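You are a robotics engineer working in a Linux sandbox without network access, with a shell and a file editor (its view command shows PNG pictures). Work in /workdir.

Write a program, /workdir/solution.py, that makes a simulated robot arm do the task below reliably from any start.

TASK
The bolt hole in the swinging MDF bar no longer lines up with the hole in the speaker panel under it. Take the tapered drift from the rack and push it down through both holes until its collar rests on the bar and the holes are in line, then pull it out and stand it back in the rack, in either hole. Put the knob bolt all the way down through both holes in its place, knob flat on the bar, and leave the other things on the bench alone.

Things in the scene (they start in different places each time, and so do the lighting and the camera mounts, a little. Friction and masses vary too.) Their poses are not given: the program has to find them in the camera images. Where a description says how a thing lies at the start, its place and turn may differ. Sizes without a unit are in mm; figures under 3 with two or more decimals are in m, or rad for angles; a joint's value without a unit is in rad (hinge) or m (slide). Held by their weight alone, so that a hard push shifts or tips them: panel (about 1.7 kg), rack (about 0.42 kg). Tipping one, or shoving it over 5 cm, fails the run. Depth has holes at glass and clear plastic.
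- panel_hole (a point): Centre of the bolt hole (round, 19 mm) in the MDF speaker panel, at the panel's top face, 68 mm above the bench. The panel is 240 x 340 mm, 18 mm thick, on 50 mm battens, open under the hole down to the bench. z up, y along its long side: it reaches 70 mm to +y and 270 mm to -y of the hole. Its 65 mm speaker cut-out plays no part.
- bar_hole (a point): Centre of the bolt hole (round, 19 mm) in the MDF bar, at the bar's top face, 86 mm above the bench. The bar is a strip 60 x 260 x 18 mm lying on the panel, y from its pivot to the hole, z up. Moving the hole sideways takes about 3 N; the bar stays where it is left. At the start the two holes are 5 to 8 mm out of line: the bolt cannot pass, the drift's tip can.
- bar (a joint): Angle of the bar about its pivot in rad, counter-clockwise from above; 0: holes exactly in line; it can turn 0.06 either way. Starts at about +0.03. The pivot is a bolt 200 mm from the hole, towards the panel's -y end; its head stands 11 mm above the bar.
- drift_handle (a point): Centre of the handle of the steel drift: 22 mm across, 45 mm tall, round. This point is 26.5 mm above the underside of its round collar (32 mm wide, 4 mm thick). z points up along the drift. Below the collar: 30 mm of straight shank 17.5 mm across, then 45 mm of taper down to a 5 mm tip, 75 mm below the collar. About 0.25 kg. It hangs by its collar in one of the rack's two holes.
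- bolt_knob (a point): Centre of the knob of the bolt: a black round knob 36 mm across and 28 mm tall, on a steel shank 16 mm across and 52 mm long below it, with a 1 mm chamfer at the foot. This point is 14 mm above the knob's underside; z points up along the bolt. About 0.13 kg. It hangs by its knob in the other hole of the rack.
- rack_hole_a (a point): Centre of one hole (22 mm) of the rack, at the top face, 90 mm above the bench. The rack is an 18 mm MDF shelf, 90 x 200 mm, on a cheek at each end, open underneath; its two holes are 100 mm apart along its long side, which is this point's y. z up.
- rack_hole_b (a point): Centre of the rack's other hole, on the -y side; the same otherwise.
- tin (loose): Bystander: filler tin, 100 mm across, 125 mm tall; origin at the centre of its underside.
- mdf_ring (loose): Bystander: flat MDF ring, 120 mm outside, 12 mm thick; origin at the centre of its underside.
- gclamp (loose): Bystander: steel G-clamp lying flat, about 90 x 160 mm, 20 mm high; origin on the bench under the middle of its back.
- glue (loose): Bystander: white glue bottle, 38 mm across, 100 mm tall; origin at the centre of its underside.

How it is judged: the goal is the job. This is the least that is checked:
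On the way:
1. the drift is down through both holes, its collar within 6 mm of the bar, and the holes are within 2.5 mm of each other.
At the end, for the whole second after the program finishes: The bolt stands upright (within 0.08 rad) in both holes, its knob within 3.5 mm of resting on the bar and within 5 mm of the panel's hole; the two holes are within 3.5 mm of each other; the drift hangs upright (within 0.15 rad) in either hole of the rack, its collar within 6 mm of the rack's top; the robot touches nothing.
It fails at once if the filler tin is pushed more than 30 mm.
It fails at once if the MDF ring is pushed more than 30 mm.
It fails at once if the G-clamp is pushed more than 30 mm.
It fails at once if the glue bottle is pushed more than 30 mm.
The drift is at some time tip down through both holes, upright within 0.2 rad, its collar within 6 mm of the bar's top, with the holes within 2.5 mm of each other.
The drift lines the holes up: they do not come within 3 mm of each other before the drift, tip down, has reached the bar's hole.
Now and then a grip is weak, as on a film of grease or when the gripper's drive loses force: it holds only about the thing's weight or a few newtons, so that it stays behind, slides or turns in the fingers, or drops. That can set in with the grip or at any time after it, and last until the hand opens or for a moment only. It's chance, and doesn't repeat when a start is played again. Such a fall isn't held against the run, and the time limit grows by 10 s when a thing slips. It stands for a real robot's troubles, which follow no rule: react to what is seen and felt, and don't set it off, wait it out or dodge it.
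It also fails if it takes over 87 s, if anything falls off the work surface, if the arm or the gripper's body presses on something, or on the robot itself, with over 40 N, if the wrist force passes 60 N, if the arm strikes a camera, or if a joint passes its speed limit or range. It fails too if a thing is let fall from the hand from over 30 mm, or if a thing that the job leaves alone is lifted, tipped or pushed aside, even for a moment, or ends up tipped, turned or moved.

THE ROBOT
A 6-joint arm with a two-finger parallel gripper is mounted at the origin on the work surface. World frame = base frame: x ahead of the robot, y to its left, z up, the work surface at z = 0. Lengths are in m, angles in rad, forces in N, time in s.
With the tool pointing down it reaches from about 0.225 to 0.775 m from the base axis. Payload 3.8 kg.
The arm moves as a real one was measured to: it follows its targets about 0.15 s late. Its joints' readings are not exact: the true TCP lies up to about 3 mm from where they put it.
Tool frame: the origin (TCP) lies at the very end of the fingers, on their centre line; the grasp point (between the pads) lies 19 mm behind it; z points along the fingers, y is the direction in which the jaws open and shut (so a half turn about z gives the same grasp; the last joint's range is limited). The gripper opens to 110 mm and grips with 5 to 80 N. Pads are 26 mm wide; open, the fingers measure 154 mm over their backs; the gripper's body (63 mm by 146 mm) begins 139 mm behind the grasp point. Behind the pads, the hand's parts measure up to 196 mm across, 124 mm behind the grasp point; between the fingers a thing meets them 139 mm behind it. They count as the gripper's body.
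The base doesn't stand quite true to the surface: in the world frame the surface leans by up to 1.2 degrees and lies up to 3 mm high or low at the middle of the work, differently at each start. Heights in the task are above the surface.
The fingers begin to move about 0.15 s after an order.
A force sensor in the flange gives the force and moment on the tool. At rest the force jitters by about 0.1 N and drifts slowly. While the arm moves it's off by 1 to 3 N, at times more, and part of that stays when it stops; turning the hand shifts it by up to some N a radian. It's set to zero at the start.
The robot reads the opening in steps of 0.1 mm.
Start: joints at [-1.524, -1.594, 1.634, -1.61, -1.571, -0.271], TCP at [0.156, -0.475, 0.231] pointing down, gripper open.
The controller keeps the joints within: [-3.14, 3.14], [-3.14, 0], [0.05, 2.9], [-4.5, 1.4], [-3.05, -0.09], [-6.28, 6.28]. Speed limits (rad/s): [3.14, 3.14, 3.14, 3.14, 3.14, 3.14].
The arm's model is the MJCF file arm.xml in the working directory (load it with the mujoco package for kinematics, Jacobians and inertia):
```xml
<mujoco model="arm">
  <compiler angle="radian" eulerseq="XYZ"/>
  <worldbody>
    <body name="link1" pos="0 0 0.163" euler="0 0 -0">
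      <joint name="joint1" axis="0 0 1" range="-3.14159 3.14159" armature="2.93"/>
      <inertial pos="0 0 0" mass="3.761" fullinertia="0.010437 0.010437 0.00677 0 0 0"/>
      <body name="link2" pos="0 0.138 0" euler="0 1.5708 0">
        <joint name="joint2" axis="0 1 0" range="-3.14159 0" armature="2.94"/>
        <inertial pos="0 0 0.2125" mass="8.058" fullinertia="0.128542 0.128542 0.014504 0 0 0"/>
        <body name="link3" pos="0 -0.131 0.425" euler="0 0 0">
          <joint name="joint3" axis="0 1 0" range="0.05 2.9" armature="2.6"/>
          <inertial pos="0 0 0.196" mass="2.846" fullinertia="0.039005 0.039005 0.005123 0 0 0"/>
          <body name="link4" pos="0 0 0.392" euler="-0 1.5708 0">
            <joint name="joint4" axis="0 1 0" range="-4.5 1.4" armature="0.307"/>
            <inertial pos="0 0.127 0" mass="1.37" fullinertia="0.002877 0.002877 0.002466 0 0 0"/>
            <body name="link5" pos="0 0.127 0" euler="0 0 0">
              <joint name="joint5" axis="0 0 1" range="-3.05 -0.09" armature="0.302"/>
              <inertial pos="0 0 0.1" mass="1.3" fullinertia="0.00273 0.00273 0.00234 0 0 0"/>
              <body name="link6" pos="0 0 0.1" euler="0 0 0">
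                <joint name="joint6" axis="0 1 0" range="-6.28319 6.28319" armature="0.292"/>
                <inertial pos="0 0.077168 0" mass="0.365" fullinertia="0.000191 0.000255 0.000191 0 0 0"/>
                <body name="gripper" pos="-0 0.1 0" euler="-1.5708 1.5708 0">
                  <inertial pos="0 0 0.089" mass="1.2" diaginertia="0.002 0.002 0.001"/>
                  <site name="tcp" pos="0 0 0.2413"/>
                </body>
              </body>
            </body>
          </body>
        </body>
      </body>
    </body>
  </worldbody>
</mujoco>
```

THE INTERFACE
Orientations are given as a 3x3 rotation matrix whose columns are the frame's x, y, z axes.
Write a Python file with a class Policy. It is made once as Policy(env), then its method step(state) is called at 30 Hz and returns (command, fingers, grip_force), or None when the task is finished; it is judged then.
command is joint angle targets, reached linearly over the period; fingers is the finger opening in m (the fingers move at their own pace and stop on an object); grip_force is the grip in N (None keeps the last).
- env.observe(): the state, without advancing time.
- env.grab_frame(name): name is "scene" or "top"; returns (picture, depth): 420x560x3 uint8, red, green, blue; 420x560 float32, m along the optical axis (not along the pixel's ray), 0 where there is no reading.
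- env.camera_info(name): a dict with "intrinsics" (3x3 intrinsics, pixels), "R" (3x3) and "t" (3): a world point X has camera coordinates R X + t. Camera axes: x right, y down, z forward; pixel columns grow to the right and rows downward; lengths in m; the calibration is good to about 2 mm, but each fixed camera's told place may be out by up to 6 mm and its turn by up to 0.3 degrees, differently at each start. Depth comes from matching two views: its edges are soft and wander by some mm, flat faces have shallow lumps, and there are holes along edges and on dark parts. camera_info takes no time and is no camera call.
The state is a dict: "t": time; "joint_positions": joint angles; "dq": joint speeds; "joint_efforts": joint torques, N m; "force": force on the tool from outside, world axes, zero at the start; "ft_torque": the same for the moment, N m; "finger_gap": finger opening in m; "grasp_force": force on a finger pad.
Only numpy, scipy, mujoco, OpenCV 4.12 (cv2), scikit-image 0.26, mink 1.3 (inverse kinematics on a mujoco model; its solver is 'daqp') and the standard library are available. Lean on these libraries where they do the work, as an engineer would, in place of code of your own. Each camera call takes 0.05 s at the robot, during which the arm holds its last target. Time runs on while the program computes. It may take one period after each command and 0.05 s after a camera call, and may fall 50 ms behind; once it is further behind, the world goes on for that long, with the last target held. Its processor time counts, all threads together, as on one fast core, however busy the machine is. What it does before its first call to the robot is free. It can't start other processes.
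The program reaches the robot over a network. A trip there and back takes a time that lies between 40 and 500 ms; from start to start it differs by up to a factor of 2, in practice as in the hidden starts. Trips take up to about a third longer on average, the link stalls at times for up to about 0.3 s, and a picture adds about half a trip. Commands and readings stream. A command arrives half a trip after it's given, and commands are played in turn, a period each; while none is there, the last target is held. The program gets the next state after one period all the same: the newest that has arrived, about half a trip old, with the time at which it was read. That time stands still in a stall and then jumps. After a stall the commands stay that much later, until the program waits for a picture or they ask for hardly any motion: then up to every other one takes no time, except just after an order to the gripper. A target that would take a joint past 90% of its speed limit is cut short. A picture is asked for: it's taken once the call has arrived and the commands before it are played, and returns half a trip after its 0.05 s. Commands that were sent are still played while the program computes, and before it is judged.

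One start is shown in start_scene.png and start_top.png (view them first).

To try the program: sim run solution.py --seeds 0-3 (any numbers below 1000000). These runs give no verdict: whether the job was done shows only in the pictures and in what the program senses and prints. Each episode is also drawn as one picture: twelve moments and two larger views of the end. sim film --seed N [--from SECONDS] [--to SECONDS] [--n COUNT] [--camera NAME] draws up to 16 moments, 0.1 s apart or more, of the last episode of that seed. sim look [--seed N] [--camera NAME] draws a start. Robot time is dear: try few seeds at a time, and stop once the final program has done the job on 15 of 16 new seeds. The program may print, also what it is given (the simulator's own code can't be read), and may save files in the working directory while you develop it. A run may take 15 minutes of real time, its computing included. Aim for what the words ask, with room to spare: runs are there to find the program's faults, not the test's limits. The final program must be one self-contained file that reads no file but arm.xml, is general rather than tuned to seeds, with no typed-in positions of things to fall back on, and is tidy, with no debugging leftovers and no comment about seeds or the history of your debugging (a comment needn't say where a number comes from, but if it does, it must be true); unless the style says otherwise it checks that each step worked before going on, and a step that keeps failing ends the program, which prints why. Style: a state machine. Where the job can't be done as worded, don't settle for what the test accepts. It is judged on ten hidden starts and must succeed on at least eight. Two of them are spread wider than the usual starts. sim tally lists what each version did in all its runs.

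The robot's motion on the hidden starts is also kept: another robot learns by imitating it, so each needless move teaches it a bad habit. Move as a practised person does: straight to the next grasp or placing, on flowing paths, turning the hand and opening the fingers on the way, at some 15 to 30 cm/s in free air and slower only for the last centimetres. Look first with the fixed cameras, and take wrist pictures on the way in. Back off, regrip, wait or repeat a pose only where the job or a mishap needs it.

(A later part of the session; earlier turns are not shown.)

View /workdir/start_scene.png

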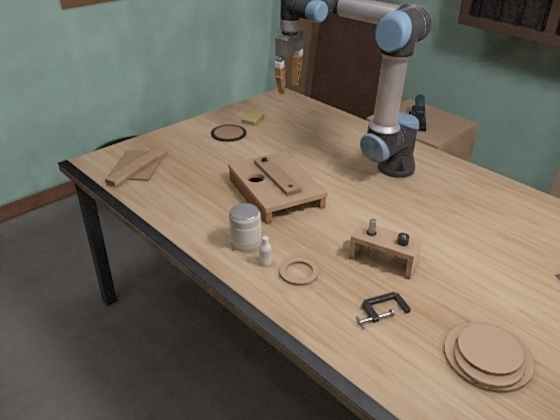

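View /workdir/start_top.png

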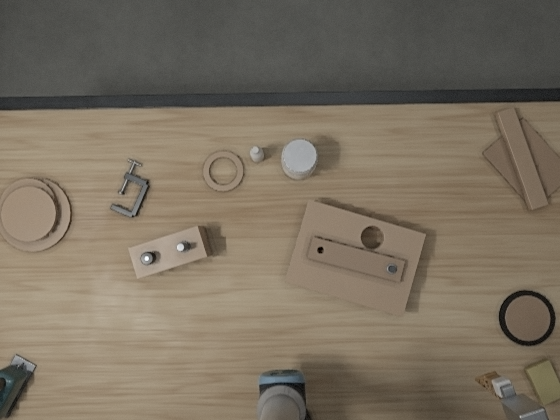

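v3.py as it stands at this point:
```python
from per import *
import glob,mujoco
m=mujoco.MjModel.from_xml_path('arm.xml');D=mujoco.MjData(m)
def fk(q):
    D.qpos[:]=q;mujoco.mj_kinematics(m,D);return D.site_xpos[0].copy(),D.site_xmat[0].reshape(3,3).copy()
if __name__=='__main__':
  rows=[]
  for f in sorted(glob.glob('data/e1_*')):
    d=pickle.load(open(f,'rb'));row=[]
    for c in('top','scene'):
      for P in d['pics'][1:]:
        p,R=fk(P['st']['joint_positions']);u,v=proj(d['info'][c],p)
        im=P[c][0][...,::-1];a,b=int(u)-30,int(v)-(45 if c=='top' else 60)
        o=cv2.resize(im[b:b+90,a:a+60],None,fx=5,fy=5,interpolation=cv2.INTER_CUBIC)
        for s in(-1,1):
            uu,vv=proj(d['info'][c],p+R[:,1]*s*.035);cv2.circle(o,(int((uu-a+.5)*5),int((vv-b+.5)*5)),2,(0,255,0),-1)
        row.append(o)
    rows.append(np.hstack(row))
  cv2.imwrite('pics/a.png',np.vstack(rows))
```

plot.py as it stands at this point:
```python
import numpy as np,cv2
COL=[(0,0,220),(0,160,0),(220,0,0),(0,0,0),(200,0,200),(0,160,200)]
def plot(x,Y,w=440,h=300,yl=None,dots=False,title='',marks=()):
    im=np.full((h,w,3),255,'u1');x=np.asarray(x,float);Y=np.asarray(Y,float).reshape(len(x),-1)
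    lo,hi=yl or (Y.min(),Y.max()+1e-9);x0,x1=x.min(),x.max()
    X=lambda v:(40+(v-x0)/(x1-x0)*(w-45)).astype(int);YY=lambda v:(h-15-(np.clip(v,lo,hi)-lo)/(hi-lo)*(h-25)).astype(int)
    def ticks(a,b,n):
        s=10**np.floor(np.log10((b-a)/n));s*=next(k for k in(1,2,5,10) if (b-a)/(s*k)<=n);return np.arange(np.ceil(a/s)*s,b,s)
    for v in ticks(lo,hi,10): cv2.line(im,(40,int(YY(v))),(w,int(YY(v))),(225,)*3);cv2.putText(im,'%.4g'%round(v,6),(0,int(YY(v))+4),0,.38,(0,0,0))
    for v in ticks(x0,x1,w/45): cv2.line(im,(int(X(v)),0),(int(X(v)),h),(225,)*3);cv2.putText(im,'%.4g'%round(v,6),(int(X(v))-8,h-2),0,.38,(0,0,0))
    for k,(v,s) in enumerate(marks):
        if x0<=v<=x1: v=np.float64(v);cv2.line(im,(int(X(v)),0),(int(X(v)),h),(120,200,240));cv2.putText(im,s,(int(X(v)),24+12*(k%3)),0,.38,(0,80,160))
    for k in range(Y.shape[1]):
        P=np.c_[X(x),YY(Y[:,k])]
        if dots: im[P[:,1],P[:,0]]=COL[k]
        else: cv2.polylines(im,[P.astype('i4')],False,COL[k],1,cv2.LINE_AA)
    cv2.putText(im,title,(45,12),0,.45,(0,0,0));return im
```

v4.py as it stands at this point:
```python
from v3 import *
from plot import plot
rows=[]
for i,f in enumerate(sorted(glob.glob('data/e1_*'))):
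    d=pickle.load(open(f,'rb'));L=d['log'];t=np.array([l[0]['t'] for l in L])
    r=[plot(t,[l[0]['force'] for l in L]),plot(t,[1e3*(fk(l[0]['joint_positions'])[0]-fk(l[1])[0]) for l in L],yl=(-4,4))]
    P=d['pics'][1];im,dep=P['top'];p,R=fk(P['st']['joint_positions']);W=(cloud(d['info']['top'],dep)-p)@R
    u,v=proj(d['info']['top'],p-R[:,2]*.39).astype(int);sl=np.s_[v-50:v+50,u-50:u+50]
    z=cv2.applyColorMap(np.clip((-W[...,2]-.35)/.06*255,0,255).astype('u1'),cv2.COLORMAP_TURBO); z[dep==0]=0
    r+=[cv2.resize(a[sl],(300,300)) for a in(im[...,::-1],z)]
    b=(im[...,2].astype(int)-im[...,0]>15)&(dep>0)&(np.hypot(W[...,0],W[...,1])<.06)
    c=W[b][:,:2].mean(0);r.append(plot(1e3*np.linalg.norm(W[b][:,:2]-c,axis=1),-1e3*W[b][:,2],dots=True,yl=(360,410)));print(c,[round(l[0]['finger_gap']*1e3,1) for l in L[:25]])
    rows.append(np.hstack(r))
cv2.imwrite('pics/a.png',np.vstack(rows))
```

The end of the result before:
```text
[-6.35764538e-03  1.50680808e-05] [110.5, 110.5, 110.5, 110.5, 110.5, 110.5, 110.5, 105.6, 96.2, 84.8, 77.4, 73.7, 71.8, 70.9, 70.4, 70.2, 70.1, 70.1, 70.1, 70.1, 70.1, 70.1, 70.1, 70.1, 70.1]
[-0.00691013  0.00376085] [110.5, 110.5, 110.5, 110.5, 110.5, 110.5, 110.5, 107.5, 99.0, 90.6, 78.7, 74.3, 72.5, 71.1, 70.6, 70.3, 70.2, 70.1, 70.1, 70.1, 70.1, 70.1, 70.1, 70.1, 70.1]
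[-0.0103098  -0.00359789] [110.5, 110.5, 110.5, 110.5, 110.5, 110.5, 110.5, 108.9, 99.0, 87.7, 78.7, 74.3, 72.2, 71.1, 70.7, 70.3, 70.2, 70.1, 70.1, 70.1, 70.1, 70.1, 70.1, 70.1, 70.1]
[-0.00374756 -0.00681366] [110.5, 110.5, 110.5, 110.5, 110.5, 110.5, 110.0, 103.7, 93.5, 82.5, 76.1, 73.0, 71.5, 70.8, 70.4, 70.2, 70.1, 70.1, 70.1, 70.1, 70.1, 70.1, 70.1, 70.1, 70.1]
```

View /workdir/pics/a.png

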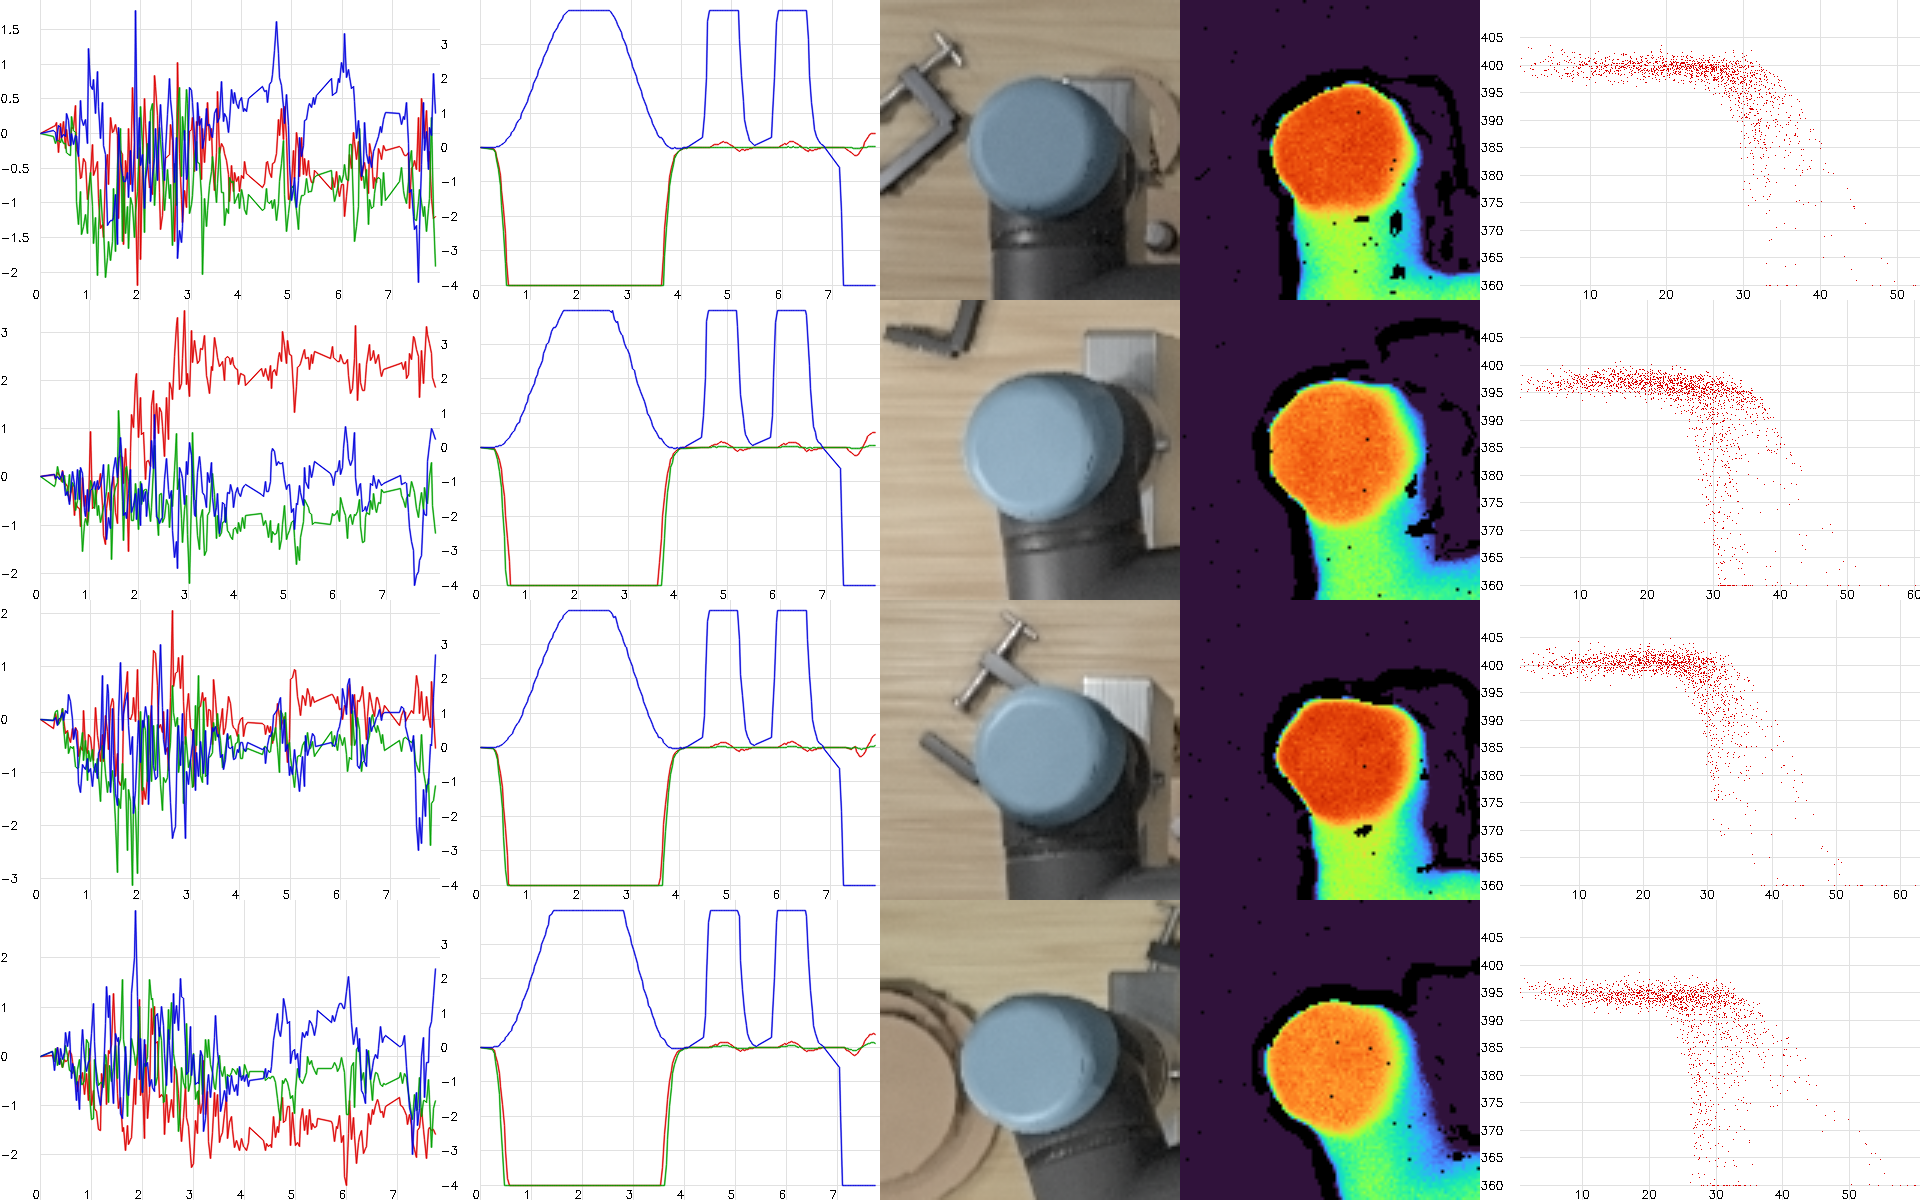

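```bash
cd /workdir; cat > v5.py <<'E'
from v3 import *
from plot import plot
rows=[]
for i,f in enumerate(sorted(glob.glob('data/e1_*'))):
  d=pickle.load(open(f,'rb'));I=d['info']['top'];r=[]
  for P in d['pics'][1:]:
    im,dep=P['top'];p,R=fk(P['st']['joint_positions']);W=cloud(I,dep)
    blue=im[...,2].astype('f4')-im[...,0]
    c0=p-R[:,2]*.398
    b=(blue>15)&(dep>0)&(np.linalg.norm(W[...,:2]-c0[:2],axis=-1)<.02)
    z=np.median(W[b][:,2]);c=np.array([*c0[:2],z])
    cam=-I['R'].T@I['t'];away=np.arctan2(*(c-cam)[1::-1])
    a=np.radians(np.arange(-180,180,4));rr=np.arange(.02,.06,.0003)
    U=np.c_[np.cos(a+away),np.sin(a+away),0*a]
    for it in range(3):
        uv=proj(I,c+U[:,None]*rr[:,None]).astype('f4');s=cv2.remap(blue,uv[...,0],uv[...,1],cv2.INTER_LINEAR)
        g=-ndi.gaussian_filter1d(s,3,axis=1,order=1);e=rr[g.argmax(1)]
        m=abs(a)<1.3;A=np.c_[U[m,:2],np.ones(m.sum())];x=np.linalg.lstsq(A,e[m],rcond=None)[0];c[:2]+=x[:2]
    print(i,((c-c0)*1e3).round(1),round(x[2]*1e3,2),np.degrees(away).round(),round(np.linalg.norm((c-cam)[:2])/(cam-c)[2],2))
    r.append(plot(np.degrees(a),e*1e3,yl=(28,48)))
  uv=proj(I,c).astype(int);r.append(cv2.resize(np.clip(blue*2+128,0,255).astype('u1')[uv[1]-37:uv[1]+38,uv[0]-37:uv[0]+38],(300,300),interpolation=0)[...,None].repeat(3,2))
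  rows.append(np.hstack(r))
cv2.imwrite('pics/a.png',np.vstack(rows))
E
python v5.py
```

View /workdir/pics/a.png

```text
0 [ 2.2 -3.4  1.6] 35.71 56.0 0.3
0 [ 2.4 -3.5  1.7] 35.88 56.0 0.28
0 [ 2.2 -3.7  1.7] 36.12 56.0 0.27
1 [ 3.9 -3.6 -1.1] 36.04 90.0 0.34
1 [ 3.9 -3.2 -1.1] 35.82 90.0 0.32
1 [ 3.6 -2.8 -1.4] 35.72 90.0 0.31
2 [-1.7 -7.8  2.4] 36.15 66.0 0.33
2 [-0.4 -5.3  2.7] 34.47 66.0 0.32
2 [-1.4 -7.6  3.7] 35.52 66.0 0.3
3 [-5.3  1.5 -3.3] 35.05 79.0 0.5
3 [-5.4  1.7 -3.1] 35.01 79.0 0.47
3 [-5.4  1.8 -3.1] 35.14 79.0 0.44
```

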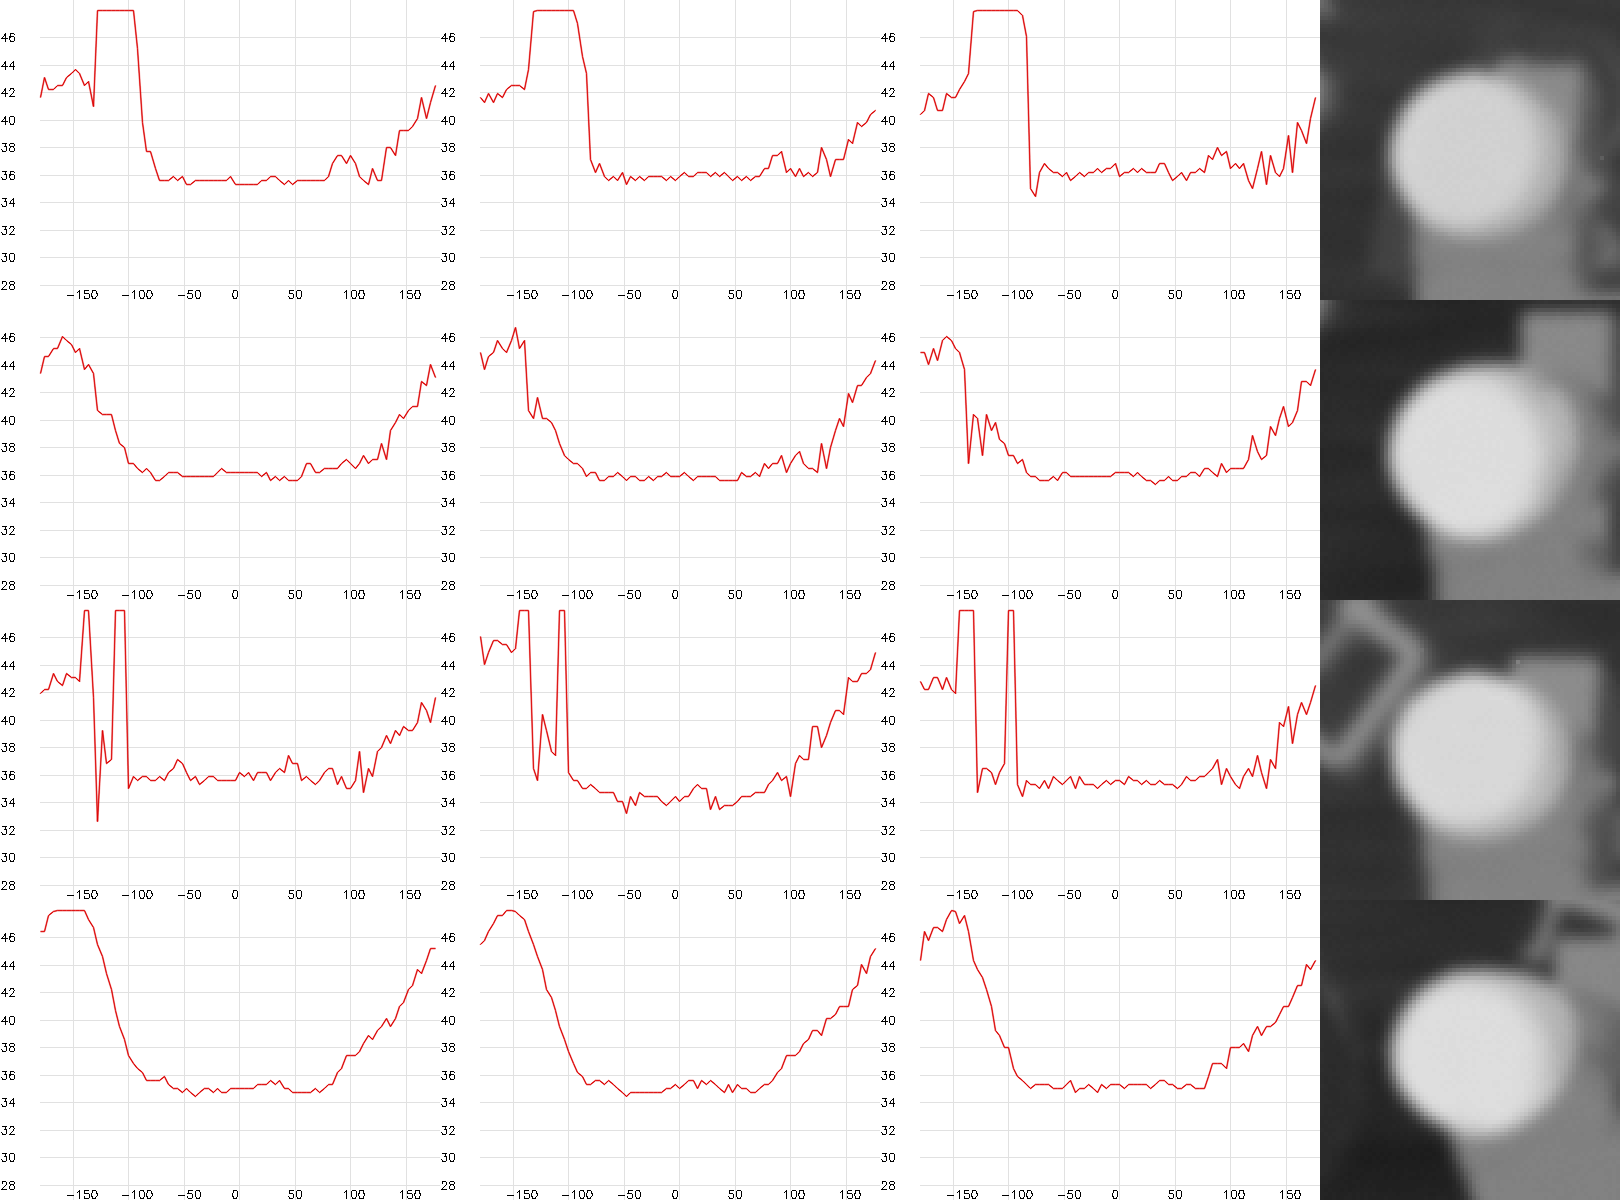

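```bash
cd /workdir; cat > p1.py <<'E'
"""Line up the bar with the drift, rack the drift, and put the knob bolt in its place.

All planning is done in the bench frame: the top camera's world, levelled so that z is the
height above the bench. Lengths are in m, forces in N, times in s.
"""
from collections import deque
from dataclasses import dataclass

import cv2
import mink
import mujoco
import numpy as np
from scipy import ndimage, optimize
from scipy.spatial.transform import Rotation, Slerp

DT = 1 / 30
UP = np.array([0.0, 0.0, 1.0])

PANEL_TOP, BAR_TOP, RACK_TOP = 0.068, 0.086, 0.090
PANEL_SIZE, RACK_SIZE = (0.240, 0.340), (0.090, 0.200)
PANEL_HOLE_Y, PIVOT_TO_HOLE, RACK_HOLE_Y = 0.100, 0.200, 0.050
HOLE_RADIUS = 0.0095
MISALIGNMENT = (0.005, 0.008)

# The blue cap of the wrist lies on the tool axis, where the top camera can see it.
CAP_FACE, CAP_RIM, CAP_RADIUS = 0.398, 0.395, 0.0357


class Failure(Exception):
    """A step that cannot be completed; the message says why."""


def unit(v):
    return v / np.linalg.norm(v)


def at_height(point, z):
    return np.array([point[0], point[1], z])


# ---------------------------------------------------------------------------- seeing

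class Camera:
    """A pinhole camera; a point X has camera coordinates R X + t."""

    def __init__(self, K, R, t):
        self.K, self.R, self.t = K, R, t
        self.centre = -R.T @ t

    def in_frame(self, axes, origin):
        return Camera(self.K, self.R @ axes, self.R @ origin + self.t)

    def project(self, points):
        pixels = (points @ self.R.T + self.t) @ self.K.T
        return pixels[..., :2] / pixels[..., 2:]

    def cloud(self, depth):
        """The point seen at each pixel, NaN where there is no reading."""
        v, u = np.indices(depth.shape, dtype=np.float32)
        z = np.where(depth > 0, depth, np.nan)
        local = np.dstack([(u - self.K[0, 2]) / self.K[0, 0] * z,
                           (v - self.K[1, 2]) / self.K[1, 1] * z, z])
        return (local - self.t.astype(np.float32)) @ self.R.astype(np.float32)

    def sample(self, image, points):
        """The image's values at a 2-D array of points."""
        pixels = self.project(points).astype(np.float32)
        return cv2.remap(image, pixels, None, cv2.INTER_CUBIC, borderMode=cv2.BORDER_REPLICATE)


def fit_bench(cloud):
    """Axes and origin of the bench's surface, from the points within the arm's reach."""
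    points = cloud[::3, ::3].reshape(-1, 3)
    reach = np.hypot(points[:, 0], points[:, 1])
    points = points[(reach > 0.2) & (reach < 0.85) & (np.abs(points[:, 2]) < 0.03)]
    terms = np.c_[points[:, :2], np.ones(len(points))]
    keep = np.ones(len(points), bool)
    for tolerance in (0.012, 0.008, 0.006, 0.006):
        plane = np.linalg.lstsq(terms[keep], points[keep, 2], rcond=None)[0]
        keep = np.abs(terms @ plane - points[:, 2]) < tolerance
    normal = unit(np.array([-plane[0], -plane[1], 1.0]))
    y = unit(np.cross(normal, [1.0, 0.0, 0.0]))
    return np.c_[np.cross(y, normal), y, normal], plane[2] * UP


class View:
    """One picture with its point cloud, in the bench frame."""

    def __init__(self, camera, picture, depth):
        self.camera = camera
        self.cloud = camera.cloud(depth)
        rgb = picture.astype(np.float32) + 8
        self.light = np.log(rgb.mean(axis=2))
        self.warmth = (rgb[..., 0] - rgb[..., 2]) / rgb.mean(axis=2)

    def near(self, point, radius):
        """The cloud's points within a horizontal distance of a point."""
        offset = self.cloud[..., :2] - point[:2].astype(np.float32)
        return self.cloud[np.hypot(offset[..., 0], offset[..., 1]) < radius]

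    def find_board(self, size, height, name):
        """Centre and long axis of the level rectangle of this size and height."""
        z = self.cloud[..., 2]
        mask = ((z > height - 0.02) & (z < height + 0.06)).astype(np.uint8)
        mask = cv2.morphologyEx(mask, cv2.MORPH_CLOSE, np.ones((3, 3)))
        level = (np.abs(z - height) < 0.008)
        best = None
        for candidates in (mask, cv2.morphologyEx(level.astype(np.uint8), cv2.MORPH_OPEN, np.ones((4, 4)))):
            for outline in cv2.findContours(candidates, cv2.RETR_EXTERNAL, cv2.CHAIN_APPROX_NONE)[0]:
                if len(outline) < 100:
                    continue
                rim = self.lift(outline[:, 0], height)[:, :2]
                centre, axis, misfit = fit_rectangle(rim, size)
                if best is None or misfit < best[2]:
                    best = centre, axis, misfit
            if best is not None and best[2] < 0.004:
                return at_height(best[0], height), at_height(best[1], 0.0)
        raise Failure(f"the {name} is not to be seen")

    def lift(self, pixels, height):
        """Where the rays of these pixels meet a level plane."""
        camera = self.camera
        rays = np.c_[pixels, np.ones(len(pixels))] @ np.linalg.inv(camera.K).T @ camera.R
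        return camera.centre + rays * ((height - camera.centre[2]) / rays[:, 2:])

    def rim_scores(self, image, centre, radius, reach, limit, arc=np.pi):
        """For each centre on a grid about `centre`: how the image rises outward at a circle.

        Each spoke counts for `limit` at most, so that a shadow or a glint can't outvote the rest.
        `arc` is the half angle used, about the direction away from the camera.
        """
        away = centre - self.camera.centre
        angles = np.arctan2(away[1], away[0]) + np.linspace(-arc, arc, 40, endpoint=False) + arc / 40
        spokes = np.c_[np.cos(angles), np.sin(angles), np.zeros(40)]
        centres = centre + search_grid(reach)[:, None]
        outer, inner = (self.camera.sample(image, centres + (radius + step) * spokes)
                        for step in (0.0015, -0.0015))
        return np.tanh((outer - inner) / limit).mean(axis=1)

    def locate(self, guess, score):
        """The centre that maximises score(centre, reach), found coarse to fine, and its score."""
        for reach in (0.012, 0.002):
            scores = score(guess, reach)
            guess = guess + search_grid(reach)[scores.argmax()]
        return guess, scores.max()

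    def find_hole(self, guess, radius):
        return self.locate(guess, lambda c, reach: self.rim_scores(self.light, c, radius, reach, 0.5))

    def find_knob(self, guess):
        """The bolt standing near `guess` (a point under its knob): a bright boss in a dark disc."""
        def score(c, reach):
            return (self.rim_scores(self.light, c + 0.014 * UP, 0.018, reach, 0.3)
                    - self.rim_scores(self.light, c + 0.028 * UP, 0.0075, reach, 0.6)) / 2
        return self.locate(guess, score)

    def find_drift(self, guess):
        """The drift standing near `guess` (a point under its collar): a grey top, a dark collar."""
        def score(c, reach):
            return (self.rim_scores(self.light, c + 0.002 * UP, 0.016, reach, 0.4)
                    + self.rim_scores(self.warmth, c + 0.047 * UP, 0.011, reach, 0.08)) / 2
        return self.locate(guess, score)

    def find_cap(self, tcp):
        """How far the wrist's cap is seen from where it should be for an upright hand at `tcp`."""
        face = self.near(tcp, 0.02)[:, 2]
        face = face[np.abs(face - tcp[2] - CAP_FACE) < 0.02]
        if len(face) < 100:
            raise Failure("the wrist is not to be seen")
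        expected = tcp + CAP_RIM * UP
        guess = at_height(expected, np.median(face) - CAP_FACE + CAP_RIM)
        centre, _ = self.locate(
            guess, lambda c, reach: self.rim_scores(self.warmth, c, CAP_RADIUS, reach, 0.3, arc=1.4))
        return centre - expected


def search_grid(reach):
    steps = np.linspace(-reach, reach, 21)
    x, y = np.meshgrid(steps, steps)
    return np.c_[x.ravel(), y.ravel(), np.zeros(x.size)]


def fit_rectangle(rim, size):
    """Centre, long axis and typical misfit of a rectangle of known size laid on an outline."""
    centre, sides, degrees = cv2.minAreaRect(rim.astype(np.float32) * 1000)
    if np.abs(np.sort(sides) / 1000 - size).max() > 0.12:
        return None, None, np.inf

    def distances(pose):
        axis = np.array([np.cos(pose[2]), np.sin(pose[2])])
        local = (rim - pose[:2]) @ np.array([[axis[1], axis[0]], [-axis[0], axis[1]]])
        return (np.abs(local) - np.array(size) / 2).max(axis=1) - pose[3]

    start = [*np.array(centre) / 1000, np.radians(degrees + 90 * (sides[1] > sides[0])), 0.0]
    fit = optimize.least_squares(distances, start, loss="cauchy", f_scale=0.003, max_nfev=20)
    misfit = np.percentile(np.abs(fit.fun + fit.x[3]), 60)
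    return fit.x[:2], np.array([np.cos(fit.x[2]), np.sin(fit.x[2])]), misfit
E
cat > t1.py <<'E'
from p1 import *
import pickle,glob,time
from v3 import fk
rows=[]
S=[(pickle.load(open(f,'rb'))['top']) for f in sorted(glob.glob('data/cap*'))]
for d in S:
  for im,dep in d['frames']:
    t0=time.process_time()
    I=d['info'];cam=Camera(I['intrinsics'],I['R'],I['t']);ax,o=fit_bench(cam.cloud(dep));cam=cam.in_frame(ax,o);V=View(cam,im,dep)
    pc,pa=V.find_board(PANEL_SIZE,PANEL_TOP,'p');rc,ra=V.find_board(RACK_SIZE,RACK_TOP,'r')
    if pa[1]<0:pa=-pa
    bh,s=V.find_hole(at_height(pc+.1*pa,BAR_TOP),.0095);_,s2=V.find_hole(at_height(pc-.1*pa,BAR_TOP),.0095)
    px=np.cross(pa,UP)
    H=[rc+.05*ra,rc-.05*ra];K=[V.find_knob(h) for h in H];Dr=[V.find_drift(h) for h in H]
    k=int(K[1][1]>K[0][1]);kn=K[k][0];dr=Dr[1-k][0]
    print('bar',((bh-pc)@px*1e3).round(1),((bh-pc)@pa*1e3).round(1),round(s,2),round(s2,2),'knob',np.round([K[k][1],K[1-k][1]],2),'drift',np.round([Dr[1-k][1],Dr[k][1]],2),((kn-H[k])[:2]*1e3).round(1),((dr-H[1-k])[:2]*1e3).round(1),round(np.linalg.norm(kn-dr)*1e3,1),round(time.process_time()-t0,2))
  row=[]
  for c,cs in((bh,[(0,.0095)]),(kn,[(.014,.018),(.028,.0075)]),(dr,[(.002,.016),(.047,.011)])):
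    u,v=cam.project(c).astype(int)-12;o=cv2.resize(im[v:v+24,u:u+24,::-1],None,fx=10,fy=10,interpolation=cv2.INTER_CUBIC)
    for h,r in cs:
        a=np.linspace(0,6.28,24);P=cam.project(c+np.c_[r*np.cos(a),r*np.sin(a),h+0*a])
        for q in P: cv2.circle(o,tuple(((q-[u,v]+.5)*10).astype(int)),1,(0,255,0),-1)
    row.append(o)
  rows.append(np.vstack(row))
cv2.imwrite('pics/a.png',np.hstack(rows))
for f in sorted(glob.glob('data/e1_*')):
  d=pickle.load(open(f,'rb'));I=d['info']['top'];cam=Camera(I['intrinsics'],I['R'],I['t'])
  print([(View(cam,*P['top']).find_cap(fk(P['st']['joint_positions'])[0])*1e3).round(1) for P in d['pics'][1:]])
E
OMP_NUM_THREADS=1 python t1.py
```

View /workdir/pics/a.png

```text
Traceback (most recent call last):
  File "/workdir/t1.py", line 10, in <module>
    pc,pa=V.find_board(PANEL_SIZE,PANEL_TOP,'p');rc,ra=V.find_board(RACK_SIZE,RACK_TOP,'r')
                                                       ~~~~~~~~~~~~^^^^^^^^^^^^^^^^^^^^^^^^
  File "/workdir/p1.py", line 118, in find_board
    raise Failure(f"the {name} is not to be seen")
p1.Failure: the r is not to be seen
```

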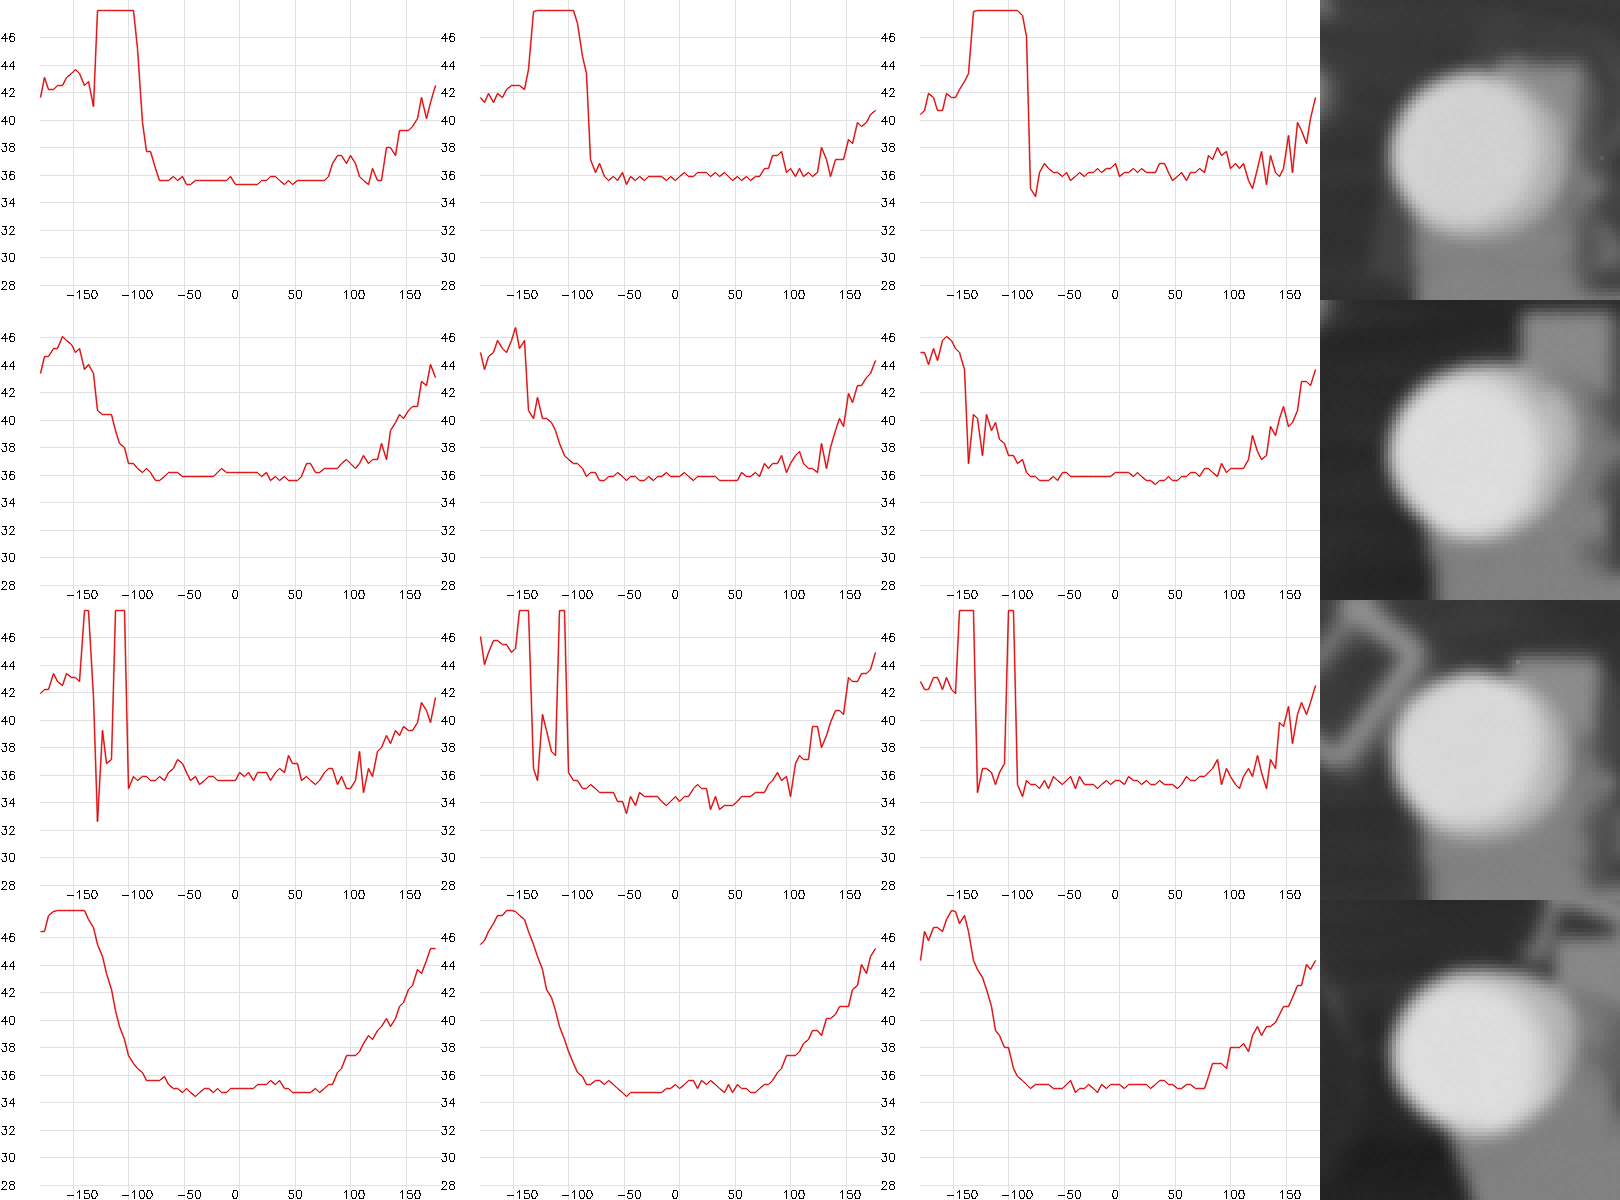

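```bash
cd /workdir; python - <<'E'
s=open('p1.py').read()
a=s.index('        z = self.cloud[..., 2]\n        mask');b=s.index('    def lift(')
s=s[:a]+'''        level = (np.abs(self.cloud[..., 2] - height) < 0.010).astype(np.uint8)
        level = cv2.morphologyEx(cv2.medianBlur(level, 3), cv2.MORPH_OPEN, np.ones((4, 4)))
        outlines = cv2.findContours(level, cv2.RETR_EXTERNAL, cv2.CHAIN_APPROX_NONE)[0]
        fits = [fit_rectangle(self.lift(outline[:, 0], height)[:, :2], size)
                for outline in outlines if len(outline) > 100]
        centre, axis, misfit = min(fits, key=lambda fit: fit[2], default=(None, None, np.inf))
        if misfit > 0.012:
            raise Failure(f"the {name} is not to be seen")
        return at_height(centre, height), at_height(axis, 0.0)

'''+s[b:]
s=s.replace("np.array(size) / 2).max(axis=1) - pose[3]","np.array(size) / 2 - pose[3:]).max(axis=1)").replace("sides[0])), 0.0]","sides[0])), 0.0, 0.0]").replace("np.percentile(np.abs(fit.fun + fit.x[3]), 60)","np.median(np.abs(fit.fun)) + np.abs(fit.x[3:]).mean()\n    #print(fit.x[3:],misfit)")
open('p1.py','w').write(s)
E
rm pics/a.png; OMP_NUM_THREADS=1 python t1.py
```

View /workdir/pics/a.png

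```text
bar -2.0 103.0 0.9 0.31 knob [0.77 0.35] drift [0.6  0.48] [5.8 4.6] [1.6 4.2] 99.7 0.18
bar -2.7 102.6 0.9 0.3 knob [0.77 0.35] drift [0.61 0.51] [4.4 3. ] [3.6 2.8] 99.8 0.64
bar -4.1 104.0 0.92 0.54 knob [0.86 0.39] drift [0.65 0.46] [6.8 3.8] [5.4 2.4] 101.6 0.12
bar -3.2 104.5 0.92 0.55 knob [0.85 0.38] drift [0.65 0.45] [6.2 3. ] [5.2 2.6] 100.5 0.12
bar -0.3 102.0 0.85 0.47 knob [0.76 0.39] drift [0.65 0.47] [3.  5.8] [1.6 5.4] 100.2 0.28
bar -1.5 102.9 0.85 0.46 knob [0.76 0.39] drift [0.64 0.48] [3.8 6.8] [2.6 6.6] 100.0 0.13
bar -4.2 104.1 0.86 0.44 knob [0.75 0.41] drift [0.64 0.46] [3.8 8.2] [4.2 6.4] 101.8 0.13
bar -4.5 104.4 0.87 0.45 knob [0.75 0.41] drift [0.66 0.45] [4.8 6.8] [3.4 4.8] 102.0 0.14
bar -0.3 103.2 0.9 0.6 knob [0.86 0.41] drift [0.7  0.61] [4.  5.6] [4.2 5. ] 99.5 0.15
bar -0.7 104.3 0.89 0.57 knob [0.85 0.41] drift [0.7  0.62] [5.6 5. ] [5.  4.6] 99.4 0.14
bar -5.6 102.5 0.77 0.58 knob [0.79 0.36] drift [0.61 0.5 ] [4.  5.6] [2.2 4.4] 99.2 0.14
bar -6.3 103.3 0.77 0.55 knob [0.79 0.36] drift [0.61 0.49] [3.6 5.6] [2.8 4.8] 99.4 0.12
bar -2.1 104.5 0.81 0.65 knob [0.77 0.33] drift [0.64 0.5 ] [2.  4.4] [4. 4.] 99.2 0.11
bar -2.4 103.8 0.81 0.65 knob [0.77 0.34] drift [0.65 0.53] [3.2 5.4] [3.2 5. ] 99.6 0.12
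bar -3.7 101.1 0.71 0.36 knob [0.67 0.32] drift [0.6  0.41] [2.  6.4] [3. 6.] 99.5 0.15
bar -3.2 102.3 0.7 0.37 knob [0.69 0.32] drift [0.61 0.41] [1.2 6. ] [3.6 6.4] 100.1 0.13
[array([ 2.8, -2.2,  1.6]), array([ 2.8, -2.4,  1.7]), array([ 2.8, -2.6,  1.7])]
[array([ 3.8, -2.4, -1.1]), array([ 3.8, -2.2, -1.1]), array([ 3.6, -2.2, -1.4])]
[array([-0.8, -5.8,  2.4]), array([ 0. , -4. ,  2.7]), array([ 0. , -4.4,  3.7])]
[array([-5.8,  4. , -3.3]), array([-6. ,  3. , -3.1]), array([-5.8,  2.4, -3.1])]
```

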